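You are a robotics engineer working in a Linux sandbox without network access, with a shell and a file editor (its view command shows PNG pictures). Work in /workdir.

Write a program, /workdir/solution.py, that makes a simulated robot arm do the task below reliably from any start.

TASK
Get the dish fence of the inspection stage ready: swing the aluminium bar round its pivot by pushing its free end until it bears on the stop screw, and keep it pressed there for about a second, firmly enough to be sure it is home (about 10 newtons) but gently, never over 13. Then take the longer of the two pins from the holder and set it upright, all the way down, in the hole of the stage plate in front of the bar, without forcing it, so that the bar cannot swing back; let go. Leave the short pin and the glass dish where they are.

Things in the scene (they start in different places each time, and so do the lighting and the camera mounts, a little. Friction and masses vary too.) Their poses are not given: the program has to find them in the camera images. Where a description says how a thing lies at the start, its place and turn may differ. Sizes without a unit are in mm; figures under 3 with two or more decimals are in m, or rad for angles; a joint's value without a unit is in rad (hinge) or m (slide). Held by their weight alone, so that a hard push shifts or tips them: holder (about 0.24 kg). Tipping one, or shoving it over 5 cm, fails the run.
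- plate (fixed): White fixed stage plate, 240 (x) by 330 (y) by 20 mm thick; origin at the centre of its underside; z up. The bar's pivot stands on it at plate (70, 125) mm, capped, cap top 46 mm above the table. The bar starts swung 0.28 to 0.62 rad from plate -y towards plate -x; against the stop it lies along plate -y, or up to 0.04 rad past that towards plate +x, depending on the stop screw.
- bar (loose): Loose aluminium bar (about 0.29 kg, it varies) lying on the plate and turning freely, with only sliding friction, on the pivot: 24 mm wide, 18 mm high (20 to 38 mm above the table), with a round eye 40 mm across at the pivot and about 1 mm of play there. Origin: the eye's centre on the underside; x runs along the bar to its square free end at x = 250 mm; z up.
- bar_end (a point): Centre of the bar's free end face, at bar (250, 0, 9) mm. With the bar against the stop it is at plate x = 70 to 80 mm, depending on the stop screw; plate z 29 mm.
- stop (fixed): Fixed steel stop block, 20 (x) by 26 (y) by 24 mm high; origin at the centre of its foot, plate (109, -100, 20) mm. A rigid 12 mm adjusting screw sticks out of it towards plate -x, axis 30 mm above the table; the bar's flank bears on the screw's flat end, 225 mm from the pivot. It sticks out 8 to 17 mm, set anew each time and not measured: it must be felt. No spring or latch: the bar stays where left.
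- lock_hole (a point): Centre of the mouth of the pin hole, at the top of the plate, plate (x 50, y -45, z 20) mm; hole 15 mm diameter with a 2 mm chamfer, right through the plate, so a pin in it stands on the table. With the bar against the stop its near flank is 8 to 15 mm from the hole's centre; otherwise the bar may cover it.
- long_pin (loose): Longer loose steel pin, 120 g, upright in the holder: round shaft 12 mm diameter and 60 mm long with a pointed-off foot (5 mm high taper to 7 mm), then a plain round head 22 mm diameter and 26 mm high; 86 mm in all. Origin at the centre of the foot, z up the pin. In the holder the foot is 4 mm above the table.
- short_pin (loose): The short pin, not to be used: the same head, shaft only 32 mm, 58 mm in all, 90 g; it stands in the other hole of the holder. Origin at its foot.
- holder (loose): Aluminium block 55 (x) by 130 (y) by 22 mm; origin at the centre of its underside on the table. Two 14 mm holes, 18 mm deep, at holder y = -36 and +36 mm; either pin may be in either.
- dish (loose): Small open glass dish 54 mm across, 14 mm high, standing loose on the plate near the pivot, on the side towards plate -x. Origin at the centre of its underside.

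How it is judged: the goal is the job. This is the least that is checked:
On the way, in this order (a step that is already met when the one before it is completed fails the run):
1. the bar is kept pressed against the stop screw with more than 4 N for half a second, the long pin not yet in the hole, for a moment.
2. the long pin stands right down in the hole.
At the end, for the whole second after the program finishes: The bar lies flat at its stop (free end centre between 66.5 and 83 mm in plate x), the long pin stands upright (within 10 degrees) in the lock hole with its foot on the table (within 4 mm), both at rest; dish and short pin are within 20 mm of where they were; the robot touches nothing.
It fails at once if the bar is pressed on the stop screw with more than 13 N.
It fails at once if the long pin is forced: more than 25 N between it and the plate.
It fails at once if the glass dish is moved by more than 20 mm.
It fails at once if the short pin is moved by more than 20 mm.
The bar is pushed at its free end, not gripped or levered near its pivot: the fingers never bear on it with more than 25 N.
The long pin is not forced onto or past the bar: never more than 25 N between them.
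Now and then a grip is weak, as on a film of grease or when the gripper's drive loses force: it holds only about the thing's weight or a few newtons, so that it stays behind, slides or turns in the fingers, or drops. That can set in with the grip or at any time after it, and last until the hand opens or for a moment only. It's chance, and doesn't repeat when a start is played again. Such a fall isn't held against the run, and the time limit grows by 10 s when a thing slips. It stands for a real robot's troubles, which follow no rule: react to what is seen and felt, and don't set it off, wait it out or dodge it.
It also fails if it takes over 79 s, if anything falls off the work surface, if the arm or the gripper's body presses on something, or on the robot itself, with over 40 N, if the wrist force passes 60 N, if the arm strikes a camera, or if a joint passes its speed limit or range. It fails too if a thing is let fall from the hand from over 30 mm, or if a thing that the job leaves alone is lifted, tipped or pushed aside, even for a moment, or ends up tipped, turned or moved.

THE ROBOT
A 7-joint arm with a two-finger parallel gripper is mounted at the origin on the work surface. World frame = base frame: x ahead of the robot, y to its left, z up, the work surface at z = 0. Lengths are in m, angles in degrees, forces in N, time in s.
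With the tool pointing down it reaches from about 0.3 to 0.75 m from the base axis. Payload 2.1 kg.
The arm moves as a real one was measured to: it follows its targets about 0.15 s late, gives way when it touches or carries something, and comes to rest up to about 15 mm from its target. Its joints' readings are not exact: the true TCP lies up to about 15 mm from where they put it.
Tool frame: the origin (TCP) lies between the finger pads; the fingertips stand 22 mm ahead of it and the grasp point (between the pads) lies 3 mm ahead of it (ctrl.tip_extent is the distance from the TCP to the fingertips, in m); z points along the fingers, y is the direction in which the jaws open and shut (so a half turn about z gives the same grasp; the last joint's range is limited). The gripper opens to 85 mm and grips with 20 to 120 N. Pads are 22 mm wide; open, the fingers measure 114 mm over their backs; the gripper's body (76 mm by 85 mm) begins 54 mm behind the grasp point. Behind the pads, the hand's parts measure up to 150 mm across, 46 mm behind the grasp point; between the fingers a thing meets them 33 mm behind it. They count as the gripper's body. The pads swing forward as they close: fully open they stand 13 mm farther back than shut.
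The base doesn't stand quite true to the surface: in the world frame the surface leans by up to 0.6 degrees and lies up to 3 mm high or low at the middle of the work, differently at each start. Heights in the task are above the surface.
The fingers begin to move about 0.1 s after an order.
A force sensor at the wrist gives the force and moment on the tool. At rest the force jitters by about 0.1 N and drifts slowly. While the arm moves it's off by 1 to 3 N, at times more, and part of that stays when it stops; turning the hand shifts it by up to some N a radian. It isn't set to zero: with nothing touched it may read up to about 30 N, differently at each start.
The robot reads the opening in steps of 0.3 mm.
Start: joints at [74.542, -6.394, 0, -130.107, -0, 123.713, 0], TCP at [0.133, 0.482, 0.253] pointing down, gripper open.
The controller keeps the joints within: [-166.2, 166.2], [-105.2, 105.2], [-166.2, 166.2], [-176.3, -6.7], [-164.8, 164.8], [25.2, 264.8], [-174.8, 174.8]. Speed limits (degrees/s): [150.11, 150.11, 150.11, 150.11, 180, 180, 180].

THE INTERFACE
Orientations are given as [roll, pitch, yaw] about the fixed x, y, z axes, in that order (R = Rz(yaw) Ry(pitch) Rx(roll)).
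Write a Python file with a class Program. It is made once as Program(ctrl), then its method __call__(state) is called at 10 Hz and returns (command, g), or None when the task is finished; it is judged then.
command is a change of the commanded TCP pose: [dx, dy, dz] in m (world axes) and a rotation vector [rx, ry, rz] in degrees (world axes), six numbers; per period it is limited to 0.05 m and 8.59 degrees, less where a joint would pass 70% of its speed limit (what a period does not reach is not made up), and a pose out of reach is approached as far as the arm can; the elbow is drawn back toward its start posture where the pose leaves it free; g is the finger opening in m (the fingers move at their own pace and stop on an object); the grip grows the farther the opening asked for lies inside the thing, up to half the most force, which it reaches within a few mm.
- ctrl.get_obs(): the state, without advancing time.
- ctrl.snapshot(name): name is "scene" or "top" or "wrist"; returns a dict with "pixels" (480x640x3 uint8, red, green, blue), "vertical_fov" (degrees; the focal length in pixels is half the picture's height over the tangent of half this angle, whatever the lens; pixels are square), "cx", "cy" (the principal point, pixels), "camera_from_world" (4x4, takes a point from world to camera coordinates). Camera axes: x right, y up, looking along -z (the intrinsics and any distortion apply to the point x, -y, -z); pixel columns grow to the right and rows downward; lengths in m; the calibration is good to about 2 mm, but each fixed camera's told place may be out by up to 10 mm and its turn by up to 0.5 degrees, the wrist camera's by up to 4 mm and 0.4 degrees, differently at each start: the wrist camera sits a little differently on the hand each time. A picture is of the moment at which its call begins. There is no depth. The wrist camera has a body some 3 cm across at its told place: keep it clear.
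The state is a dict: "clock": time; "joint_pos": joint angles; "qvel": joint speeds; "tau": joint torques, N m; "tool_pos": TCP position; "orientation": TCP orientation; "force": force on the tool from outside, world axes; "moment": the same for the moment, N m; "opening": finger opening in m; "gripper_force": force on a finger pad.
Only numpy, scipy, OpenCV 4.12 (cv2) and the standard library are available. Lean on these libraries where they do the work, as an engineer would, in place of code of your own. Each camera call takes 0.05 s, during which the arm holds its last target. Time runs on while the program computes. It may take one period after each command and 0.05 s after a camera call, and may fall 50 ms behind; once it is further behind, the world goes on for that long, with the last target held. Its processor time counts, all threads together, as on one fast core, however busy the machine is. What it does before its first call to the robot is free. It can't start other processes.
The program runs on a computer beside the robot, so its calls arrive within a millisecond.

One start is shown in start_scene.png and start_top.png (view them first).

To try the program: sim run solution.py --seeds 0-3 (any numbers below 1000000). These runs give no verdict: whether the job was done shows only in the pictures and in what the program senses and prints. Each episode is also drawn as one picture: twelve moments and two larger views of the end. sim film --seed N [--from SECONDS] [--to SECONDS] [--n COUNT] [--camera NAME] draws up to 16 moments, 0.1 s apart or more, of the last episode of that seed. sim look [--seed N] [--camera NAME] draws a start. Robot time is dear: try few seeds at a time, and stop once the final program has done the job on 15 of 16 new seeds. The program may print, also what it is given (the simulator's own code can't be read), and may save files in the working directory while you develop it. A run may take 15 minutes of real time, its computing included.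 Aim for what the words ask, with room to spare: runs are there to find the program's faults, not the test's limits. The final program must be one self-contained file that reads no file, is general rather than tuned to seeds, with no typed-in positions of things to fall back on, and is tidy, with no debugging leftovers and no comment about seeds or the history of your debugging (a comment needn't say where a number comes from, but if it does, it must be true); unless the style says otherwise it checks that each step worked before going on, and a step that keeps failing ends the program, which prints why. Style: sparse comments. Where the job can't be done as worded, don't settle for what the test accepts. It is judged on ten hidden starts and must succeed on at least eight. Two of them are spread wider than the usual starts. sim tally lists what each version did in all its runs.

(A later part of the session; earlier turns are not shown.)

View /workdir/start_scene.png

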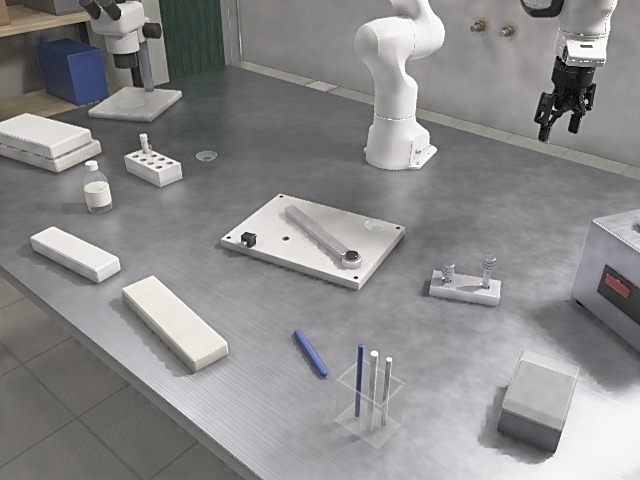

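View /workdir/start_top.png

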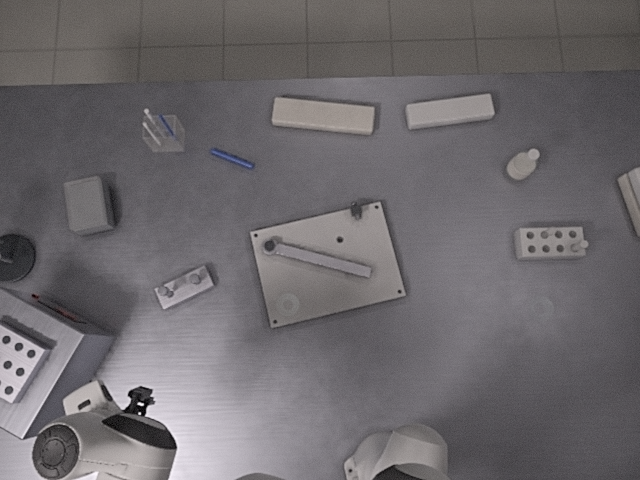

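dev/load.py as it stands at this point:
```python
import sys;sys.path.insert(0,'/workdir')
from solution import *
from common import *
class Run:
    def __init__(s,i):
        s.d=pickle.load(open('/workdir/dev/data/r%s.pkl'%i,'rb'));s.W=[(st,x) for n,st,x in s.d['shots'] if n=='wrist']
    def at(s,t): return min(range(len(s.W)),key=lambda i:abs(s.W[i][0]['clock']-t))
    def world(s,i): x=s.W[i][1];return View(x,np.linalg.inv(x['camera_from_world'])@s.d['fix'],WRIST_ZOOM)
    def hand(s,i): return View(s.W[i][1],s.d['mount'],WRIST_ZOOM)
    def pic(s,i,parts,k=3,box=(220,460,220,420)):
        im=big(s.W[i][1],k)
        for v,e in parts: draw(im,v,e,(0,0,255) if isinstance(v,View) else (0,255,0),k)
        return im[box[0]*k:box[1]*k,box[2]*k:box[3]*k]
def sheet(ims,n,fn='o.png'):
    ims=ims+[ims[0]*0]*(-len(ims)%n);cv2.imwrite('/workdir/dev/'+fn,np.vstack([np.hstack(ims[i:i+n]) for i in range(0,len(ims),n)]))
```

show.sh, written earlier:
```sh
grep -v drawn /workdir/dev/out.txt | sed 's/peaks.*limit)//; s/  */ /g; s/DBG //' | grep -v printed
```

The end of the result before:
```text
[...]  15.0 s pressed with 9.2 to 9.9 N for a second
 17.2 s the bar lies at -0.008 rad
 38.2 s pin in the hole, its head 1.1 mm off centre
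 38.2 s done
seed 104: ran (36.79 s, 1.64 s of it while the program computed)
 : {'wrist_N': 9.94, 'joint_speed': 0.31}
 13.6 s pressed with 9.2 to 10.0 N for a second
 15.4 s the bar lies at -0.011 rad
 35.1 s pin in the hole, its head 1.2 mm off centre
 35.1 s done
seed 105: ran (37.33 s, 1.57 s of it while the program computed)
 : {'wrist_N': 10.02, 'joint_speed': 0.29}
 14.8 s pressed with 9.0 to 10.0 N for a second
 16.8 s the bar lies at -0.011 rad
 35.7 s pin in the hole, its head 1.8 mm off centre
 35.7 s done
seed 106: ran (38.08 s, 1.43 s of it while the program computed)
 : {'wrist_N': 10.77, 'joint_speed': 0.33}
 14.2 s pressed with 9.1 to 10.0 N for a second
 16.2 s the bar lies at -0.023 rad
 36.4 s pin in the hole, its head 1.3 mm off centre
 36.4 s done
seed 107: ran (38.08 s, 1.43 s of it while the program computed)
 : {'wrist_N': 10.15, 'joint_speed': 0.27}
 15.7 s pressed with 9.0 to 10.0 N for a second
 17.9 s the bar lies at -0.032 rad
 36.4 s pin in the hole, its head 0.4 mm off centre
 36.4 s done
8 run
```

```bash
cd /workdir; cp dev/out.txt dev/outA.txt; sim run solution.py --seeds 108-115 > dev/out.txt; sh dev/show.sh; python3 - <<'E'
import re,cv2,numpy as np
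fs=re.findall(r'picture: (\S+)',open('/workdir/dev/outA.txt').read()+open('/workdir/dev/out.txt').read());print(fs)
I=[cv2.imread(f) for f in fs]
ims=[np.hstack([i[775:1075,100:600],i[775:1075,720:1120]]) for i in I]
ims+=[ims[0]*0]*(len(ims)%2)
for k in range(0,len(ims),8): cv2.imwrite(f'/workdir/dev/end{k//8}.png',np.vstack([np.hstack(ims[j:j+2]) for j in range(k,min(k+8,len(ims)),2)]))
E
```

View /workdir/dev/end0.png

```text
seed 108: ran (39.97 s, 1.62 s of it while the program computed)
 : {'wrist_N': 10.19, 'joint_speed': 0.31}
 14.9 s pressed with 9.3 to 10.0 N for a second
 17.0 s the bar lies at -0.020 rad
 38.3 s pin in the hole, its head 2.2 mm off centre
 38.3 s done
seed 109: ran (36.74 s, 1.69 s of it while the program computed)
 : {'wrist_N': 10.1, 'joint_speed': 0.27}
 14.1 s pressed with 9.2 to 10.0 N for a second
 16.2 s the bar lies at -0.017 rad
 35.1 s pin in the hole, its head 0.8 mm off centre
 35.1 s done
seed 110: ran (40.54 s, 1.69 s of it while the program computed)
 : {'wrist_N': 10.32, 'joint_speed': 0.26}
 15.2 s pressed with 9.1 to 10.0 N for a second
 17.3 s the bar lies at -0.035 rad
 25.5 s the grip feels weak; gripping again
 38.9 s pin in the hole, its head 1.3 mm off centre
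 38.9 s done
seed 111: ran (41.26 s, 1.61 s of it while the program computed)
 : {'wrist_N': 11.1, 'joint_speed': 0.34}
 16.1 s pressed with 9.0 to 10.0 N for a second
 18.3 s the bar lies at -0.029 rad
 39.6 s pin in the hole, its head 0.3 mm off centre
 39.6 s done
seed 112: ran (39.12 s, 1.37 s of it while the program computed)
 : {'wrist_N': 10.22, 'joint_speed': 0.32}
 13.7 s pressed with 9.2 to 10.1 N for a second
 15.8 s the bar lies at -0.023 rad
 25.1 s the pin has slid 4 mm in the fingers
 37.5 s pin in the hole, its head 0.9 mm off centre
 37.5 s done
seed 113: ran (40.08 s, 1.53 s of it while the program computed)
 : {'wrist_N': 10.02, 'joint_speed': 0.33}
 15.5 s pressed with 9.0 to 10.0 N for a second
 17.7 s the bar lies at -0.035 rad
 38.4 s pin in the hole, its head 0.7 mm off centre
 38.4 s done
seed 114: ran (37.86 s, 1.61 s of it while the program computed)
 : {'wrist_N': 10.31, 'joint_speed': 0.31}
 13.5 s pressed with 9.1 to 10.0 N for a second
 15.6 s the bar lies at -0.002 rad
 36.2 s pin in the hole, its head 0.8 mm off centre
 36.2 s done
seed 115: ran (38.64 s, 1.59 s of it while the program computed)
 : {'wrist_N': 11.34, 'joint_speed': 0.42}
 14.8 s pressed with 9.3 to 10.0 N for a second
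 16.9 s the bar lies at -0.029 rad
 37.0 s pin in the hole, its head 1.1 mm off centre
 37.0 s done
8 run
['/workdir/pics/film_67_100.png', '/workdir/pics/film_67_101.png', '/workdir/pics/film_67_102.png', '/workdir/pics/film_67_103.png', '/workdir/pics/film_67_104.png', '/workdir/pics/film_67_105.png', '/workdir/pics/film_67_106.png', '/workdir/pics/film_67_107.png', '/workdir/pics/film_75_108.png', '/workdir/pics/film_75_109.png', '/workdir/pics/film_75_110.png', '/workdir/pics/film_75_111.png', '/workdir/pics/film_75_112.png', '/workdir/pics/film_75_113.png', '/workdir/pics/film_75_114.png', '/workdir/pics/film_75_115.png']
```

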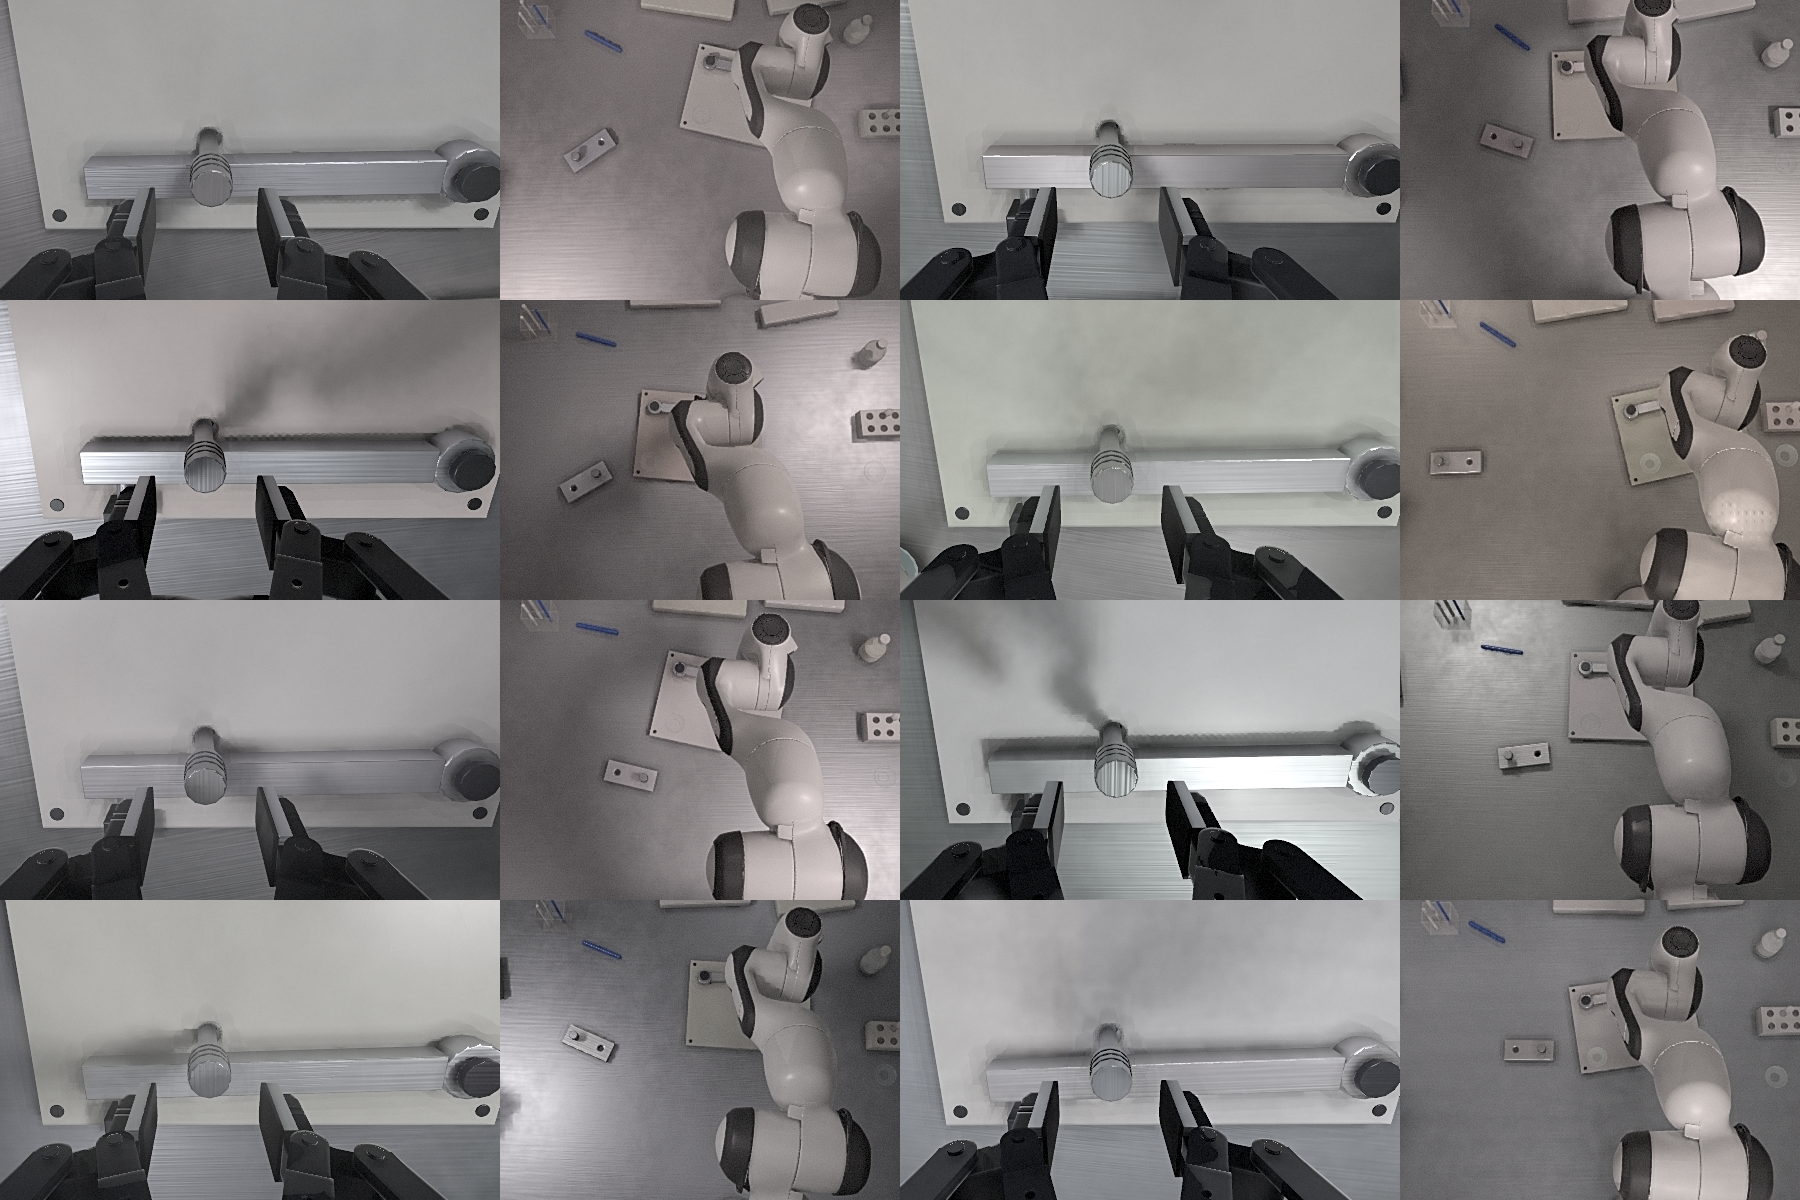

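View /workdir/dev/end1.png

View /workdir/pics/film_75_110.png

```bash
cd /workdir; sim tally | tail -25; grep -n 'DBG\|LAST\|seed\|open(\|pickle' solution.py; python3 -m pyflakes solution.py; python3 - <<'E'
import re,cv2,numpy as np
for f in re.findall(r'picture: (\S+)',open('/workdir/dev/outA.txt').read()+open('/workdir/dev/out.txt').read()): pass
src=open('/workdir/solution.py').read()
for n in set(re.findall(r'def (\w+)',src))|set(re.findall(r'\b[A-Z][A-Z_]+\b',src)):
    if len(re.findall(r'\b'+n+r'\b',src))==1: print('once:',n)
E
```

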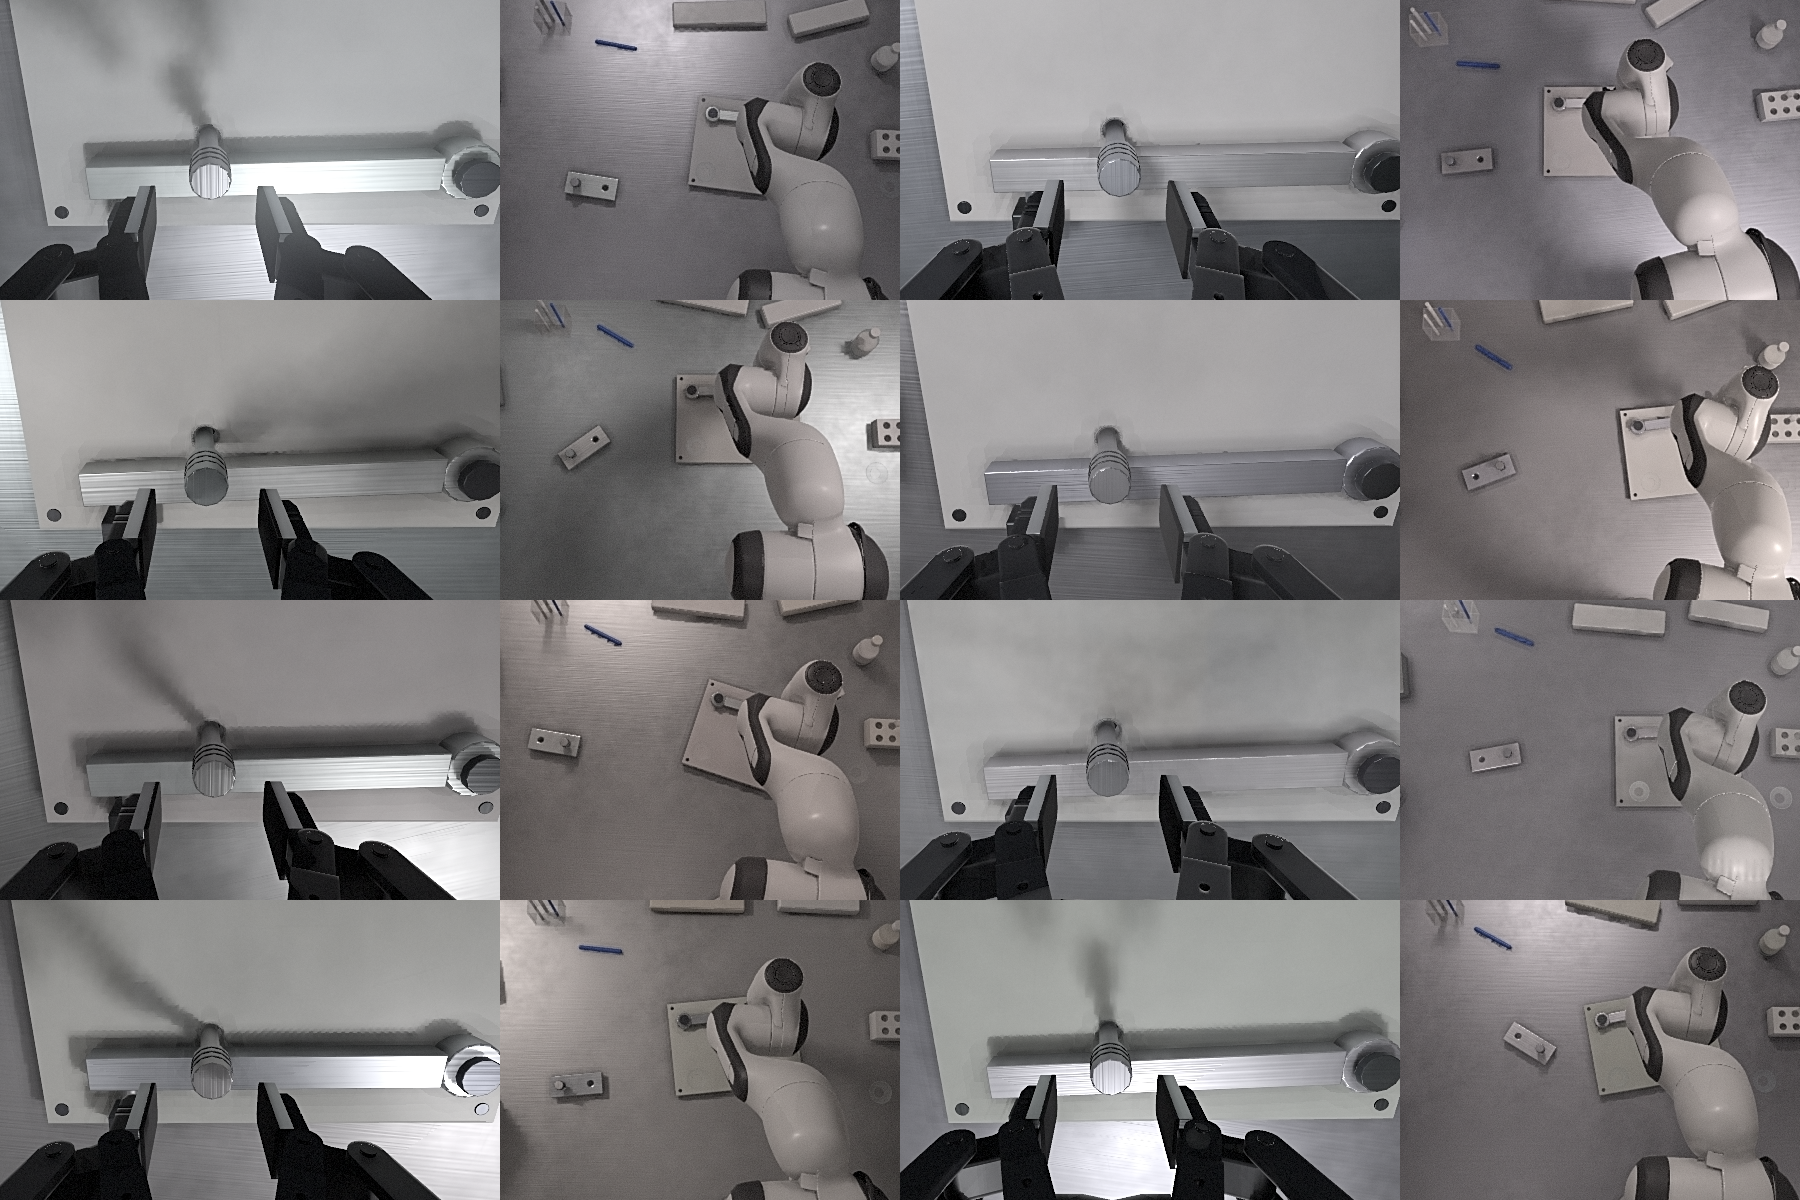

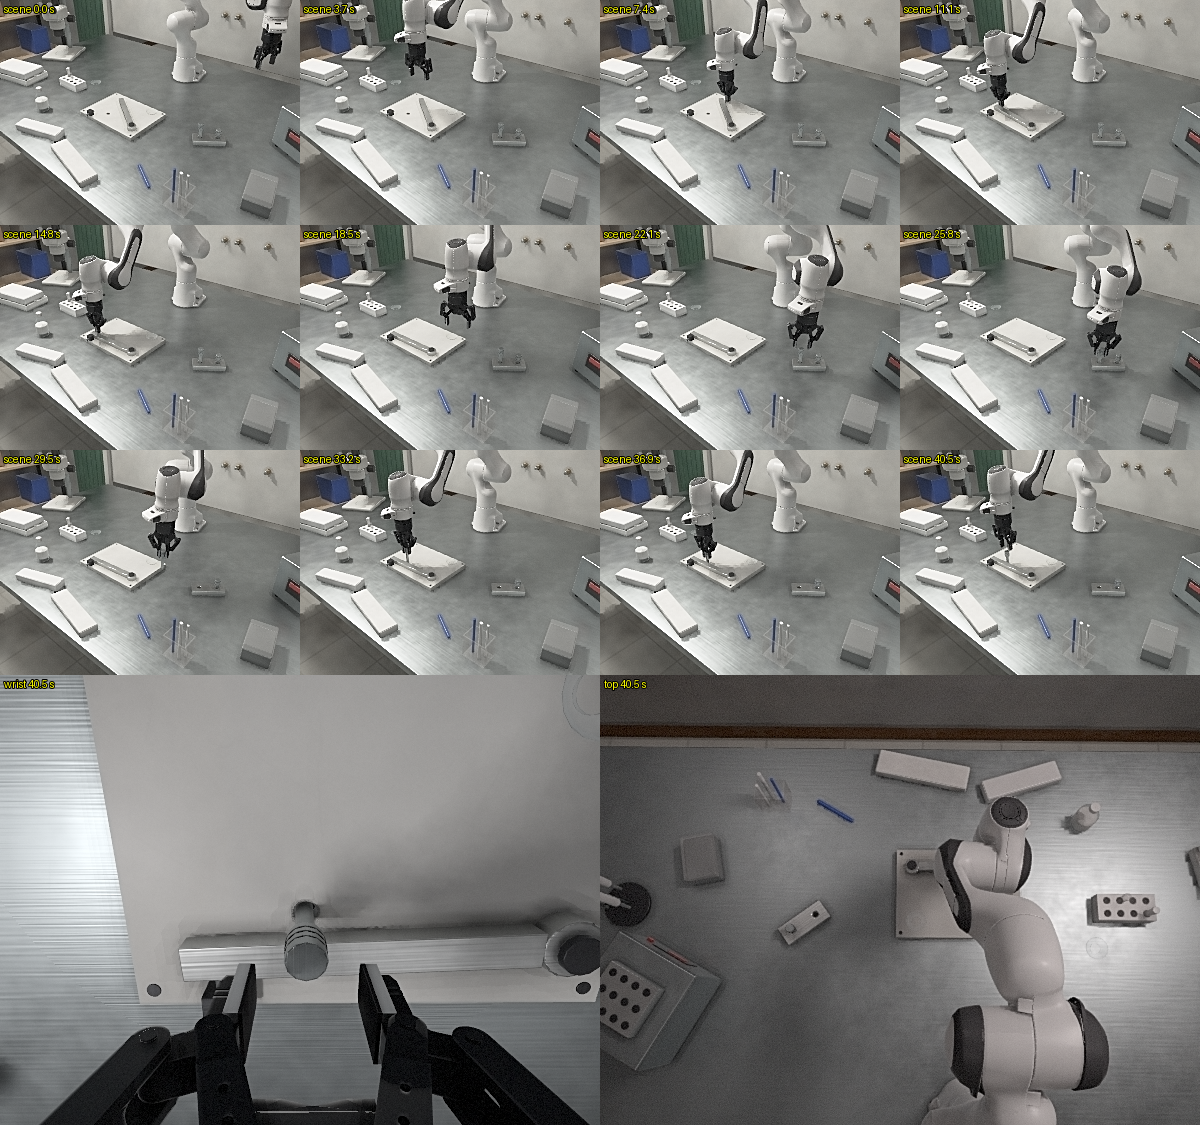

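```text
versions 1-3: 30 runs
version 4, dev/logged.py: 1 runs, on seeds 1; peak wrist force 19 N, highest fall 82 mm, largest shift of a thing to be left alone 2 mm
version 5, dev/logged.py: 1 runs, on seeds 1; peak wrist force 14 N, highest fall 0 mm, largest shift of a thing to be left alone 0 mm
version 6, dev/logged.py: 4 runs, on seeds 1-4; peak wrist force 10 N, highest fall 0 mm, largest shift of a thing to be left alone 0 mm
version 7, dev/logged.py: 10 runs, on seeds 5-14; peak wrist force 12 N, highest fall 0 mm, largest shift of a thing to be left alone 2 mm
version 8, dev/drop.py: 4 runs, on seeds 1-4; peak wrist force 10 N, highest fall 62 mm, largest shift of a thing to be left alone 1 mm
version 9, dev/drop.py: 4 runs, on seeds 1-4; peak wrist force 11 N, highest fall 44 mm, largest shift of a thing to be left alone 4 mm
version 10, dev/drop.py: 1 runs, on seeds 15; peak wrist force 10 N, highest fall 6 mm, largest shift of a thing to be left alone 0 mm
version 11, dev/drop.py: 1 runs, on seeds 16; peak wrist force 10 N, highest fall 58 mm, largest shift of a thing to be left alone 0 mm
version 12, dev/drop.py: 1 runs, on seeds 17; peak wrist force 10 N, highest fall 54 mm, largest shift of a thing to be left alone 0 mm
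version 13, dev/drop.py: 1 runs, on seeds 18; peak wrist force 10 N, highest fall 16 mm, largest shift of a thing to be left alone 0 mm
version 14, dev/drop.py: 1 runs, on seeds 19; peak wrist force 10 N, highest fall 15 mm, largest shift of a thing to be left alone 0 mm
version 15, solution.py as it stands: 16 runs, on seeds 100-115; peak wrist force 11 N, highest fall 0 mm, largest shift of a thing to be left alone 3 mm
once: __call__
once: INTER_LINEAR
```

```bash
cd /workdir/dev; cat > t17.py <<'E'
from load import *
ids='68a84 3ceba 6c9b3 72440 1af1e ee38d f4f81 16383 6c641 ee8ef 7b44f 02d0a b9881 db98f 7ad11 ff827 5e668 140db fa5a4'.split()
for r in ids:
    R=Run(r);L=R.d['log'];i=next(k for k,l in enumerate(L) if l['gripper_force']>5 and l['opening']>.015)
    T=TT(L[i]);o=[]
    for l in L[i:i+30]:
        f=(np.linalg.inv(T)@TT(l)@[0,0,.06,1])[:3]-[0,0,.06]
        if -f[2]>.016:break
        o.append(np.r_[f*1e3,T[:3,:3].T@(l['force']-L[i-3]['force'])])
    o=np.array(o);print(r,'at grip',(T[:3,:3].T@(L[i]['tool_pos']-L[i]['cmd'])*1e3),'lift xy',o[:,:2].min(0),o[:,:2].max(0),'F',np.abs(o[:,3:5]).max(0),o[:,5].max().round(1))
    if r in('f4f81','fa5a4'): print(o.T)
E
python3 t17.py
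```

```text
68a84 at grip [0.3  0.17 0.31] lift xy [-0.   -0.21] [1.13 0.09] F [0.44 0.17] 1.7
3ceba at grip [0.96 0.21 0.18] lift xy [-1.07  0.  ] [0.   1.11] F [0.28 0.67] 1.6
6c9b3 at grip [ 0.15 -0.24 -0.9 ] lift xy [-0.   -1.02] [ 0.56 -0.  ] F [0.49 0.8 ] 1.8
72440 at grip [ 0.39  0.31 -0.27] lift xy [-0.   -0.38] [0.94 0.  ] F [0.71 0.3 ] 2.1
1af1e at grip [ 0.69 -0.34  0.02] lift xy [-0.19 -0.  ] [0.41 0.36] F [0.51 0.42] 1.5
ee38d at grip [0.39 0.8  0.34] lift xy [-0.11 -0.77] [ 1.13 -0.  ] F [0.52 0.27] 1.6
f4f81 at grip [ 0.16  1.53 -0.04] lift xy [-0.2 -0. ] [0.21 1.23] F [0.27 0.41] 2.0
[[ -0.     0.13   0.12   0.11   0.11   0.13   0.21  -0.1   -0.17   0.12   0.17  -0.    -0.2 ]
 [ -0.     0.03   0.03   0.03   0.02   0.03   0.42   1.07   1.12   1.23   1.19   1.04   0.89]
 [  0.    -0.11  -0.1   -0.09  -0.08  -0.11  -0.28  -0.81  -3.07  -6.97 -12.19 -13.69 -14.71]
 [  0.05  -0.13  -0.23  -0.14  -0.23  -0.27  -0.16  -0.27  -0.17   0.05  -0.05   0.13   0.16]
 [ -0.15   0.05  -0.06  -0.11  -0.09  -0.14   0.12  -0.37  -0.41   0.32  -0.21  -0.03  -0.14]
 [ -2.17  -2.47  -2.75  -3.05  -3.23  -2.45   1.12   1.66   2.04   1.35   0.93   1.27   1.43]]
16383 at grip [-0.33  0.29 -0.39] lift xy [-0.   -0.54] [1.85 0.  ] F [0.45 0.61] 1.8
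6c641 at grip [0.08 0.46 0.4 ] lift xy [-0.04 -0.68] [1.1  0.03] F [0.95 0.71] 1.9
ee8ef at grip [ 0.3   1.18 -0.42] lift xy [ 0.   -0.05] [0.78 0.8 ] F [0.52 0.66] 1.7
7b44f at grip [-0.18  0.62 -0.34] lift xy [ 0.   -1.62] [1.59 0.  ] F [0.37 0.8 ] 2.0
02d0a at grip [ 0.88 -0.28 -0.03] lift xy [-0.23 -0.  ] [0.42 0.47] F [0.33 0.62] 2.4
b9881 at grip [ 0.67 -0.11 -0.29] lift xy [-0.44 -0.02] [0.06 0.63] F [0.27 0.36] 1.8
db98f at grip [ 0.21  0.34 -0.45] lift xy [-0.07 -0.13] [0.4  0.55] F [0.57 0.76] 1.6
7ad11 at grip [ 1.1  -0.26  0.33] lift xy [-0.44  0.  ] [-0.    1.18] F [0.51 1.05] 2.2
ff827 at grip [ 0.95 -0.38  0.19] lift xy [-0.54 -0.  ] [-0.    0.95] F [0.24 0.48] 1.6
5e668 at grip [ 0.92 -0.3  -0.06] lift xy [-0.33 -0.05] [0.1  0.53] F [0.31 0.37] 1.5
140db at grip [-0.02  0.28  0.12] lift xy [-0.21 -1.47] [0.71 0.  ] F [0.56 0.86] 2.0
fa5a4 at grip [ 0.91 -0.05  0.02] lift xy [-0.77 -0.02] [0.06 1.05] F [0.66 0.55] 2.1
[[  0.     0.02   0.03   0.03   0.02   0.02  -0.27  -0.77  -0.45  -0.18  -0.28  -0.33   0.06]
 [ -0.    -0.02  -0.02  -0.02  -0.02  -0.02   0.29   1.02   1.05   0.94   0.81   0.82   0.79]
 [  0.    -0.13  -0.13  -0.13  -0.13  -0.13  -0.19  -0.9   -3.5   -7.29 -12.27 -13.79 -14.73]
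 [ -0.29  -0.    -0.06  -0.09   0.09  -0.08   0.09   0.65   0.21   0.45  -0.66  -0.14   0.28]
 [ -0.07   0.16  -0.14  -0.11   0.03  -0.01  -0.2   -0.55   0.08   0.01  -0.05  -0.    -0.18]
 [ -0.73  -0.02  -0.04  -0.19  -0.2   -0.27   1.48   2.06   1.36   1.21   0.75   1.14   1.6 ]]
```

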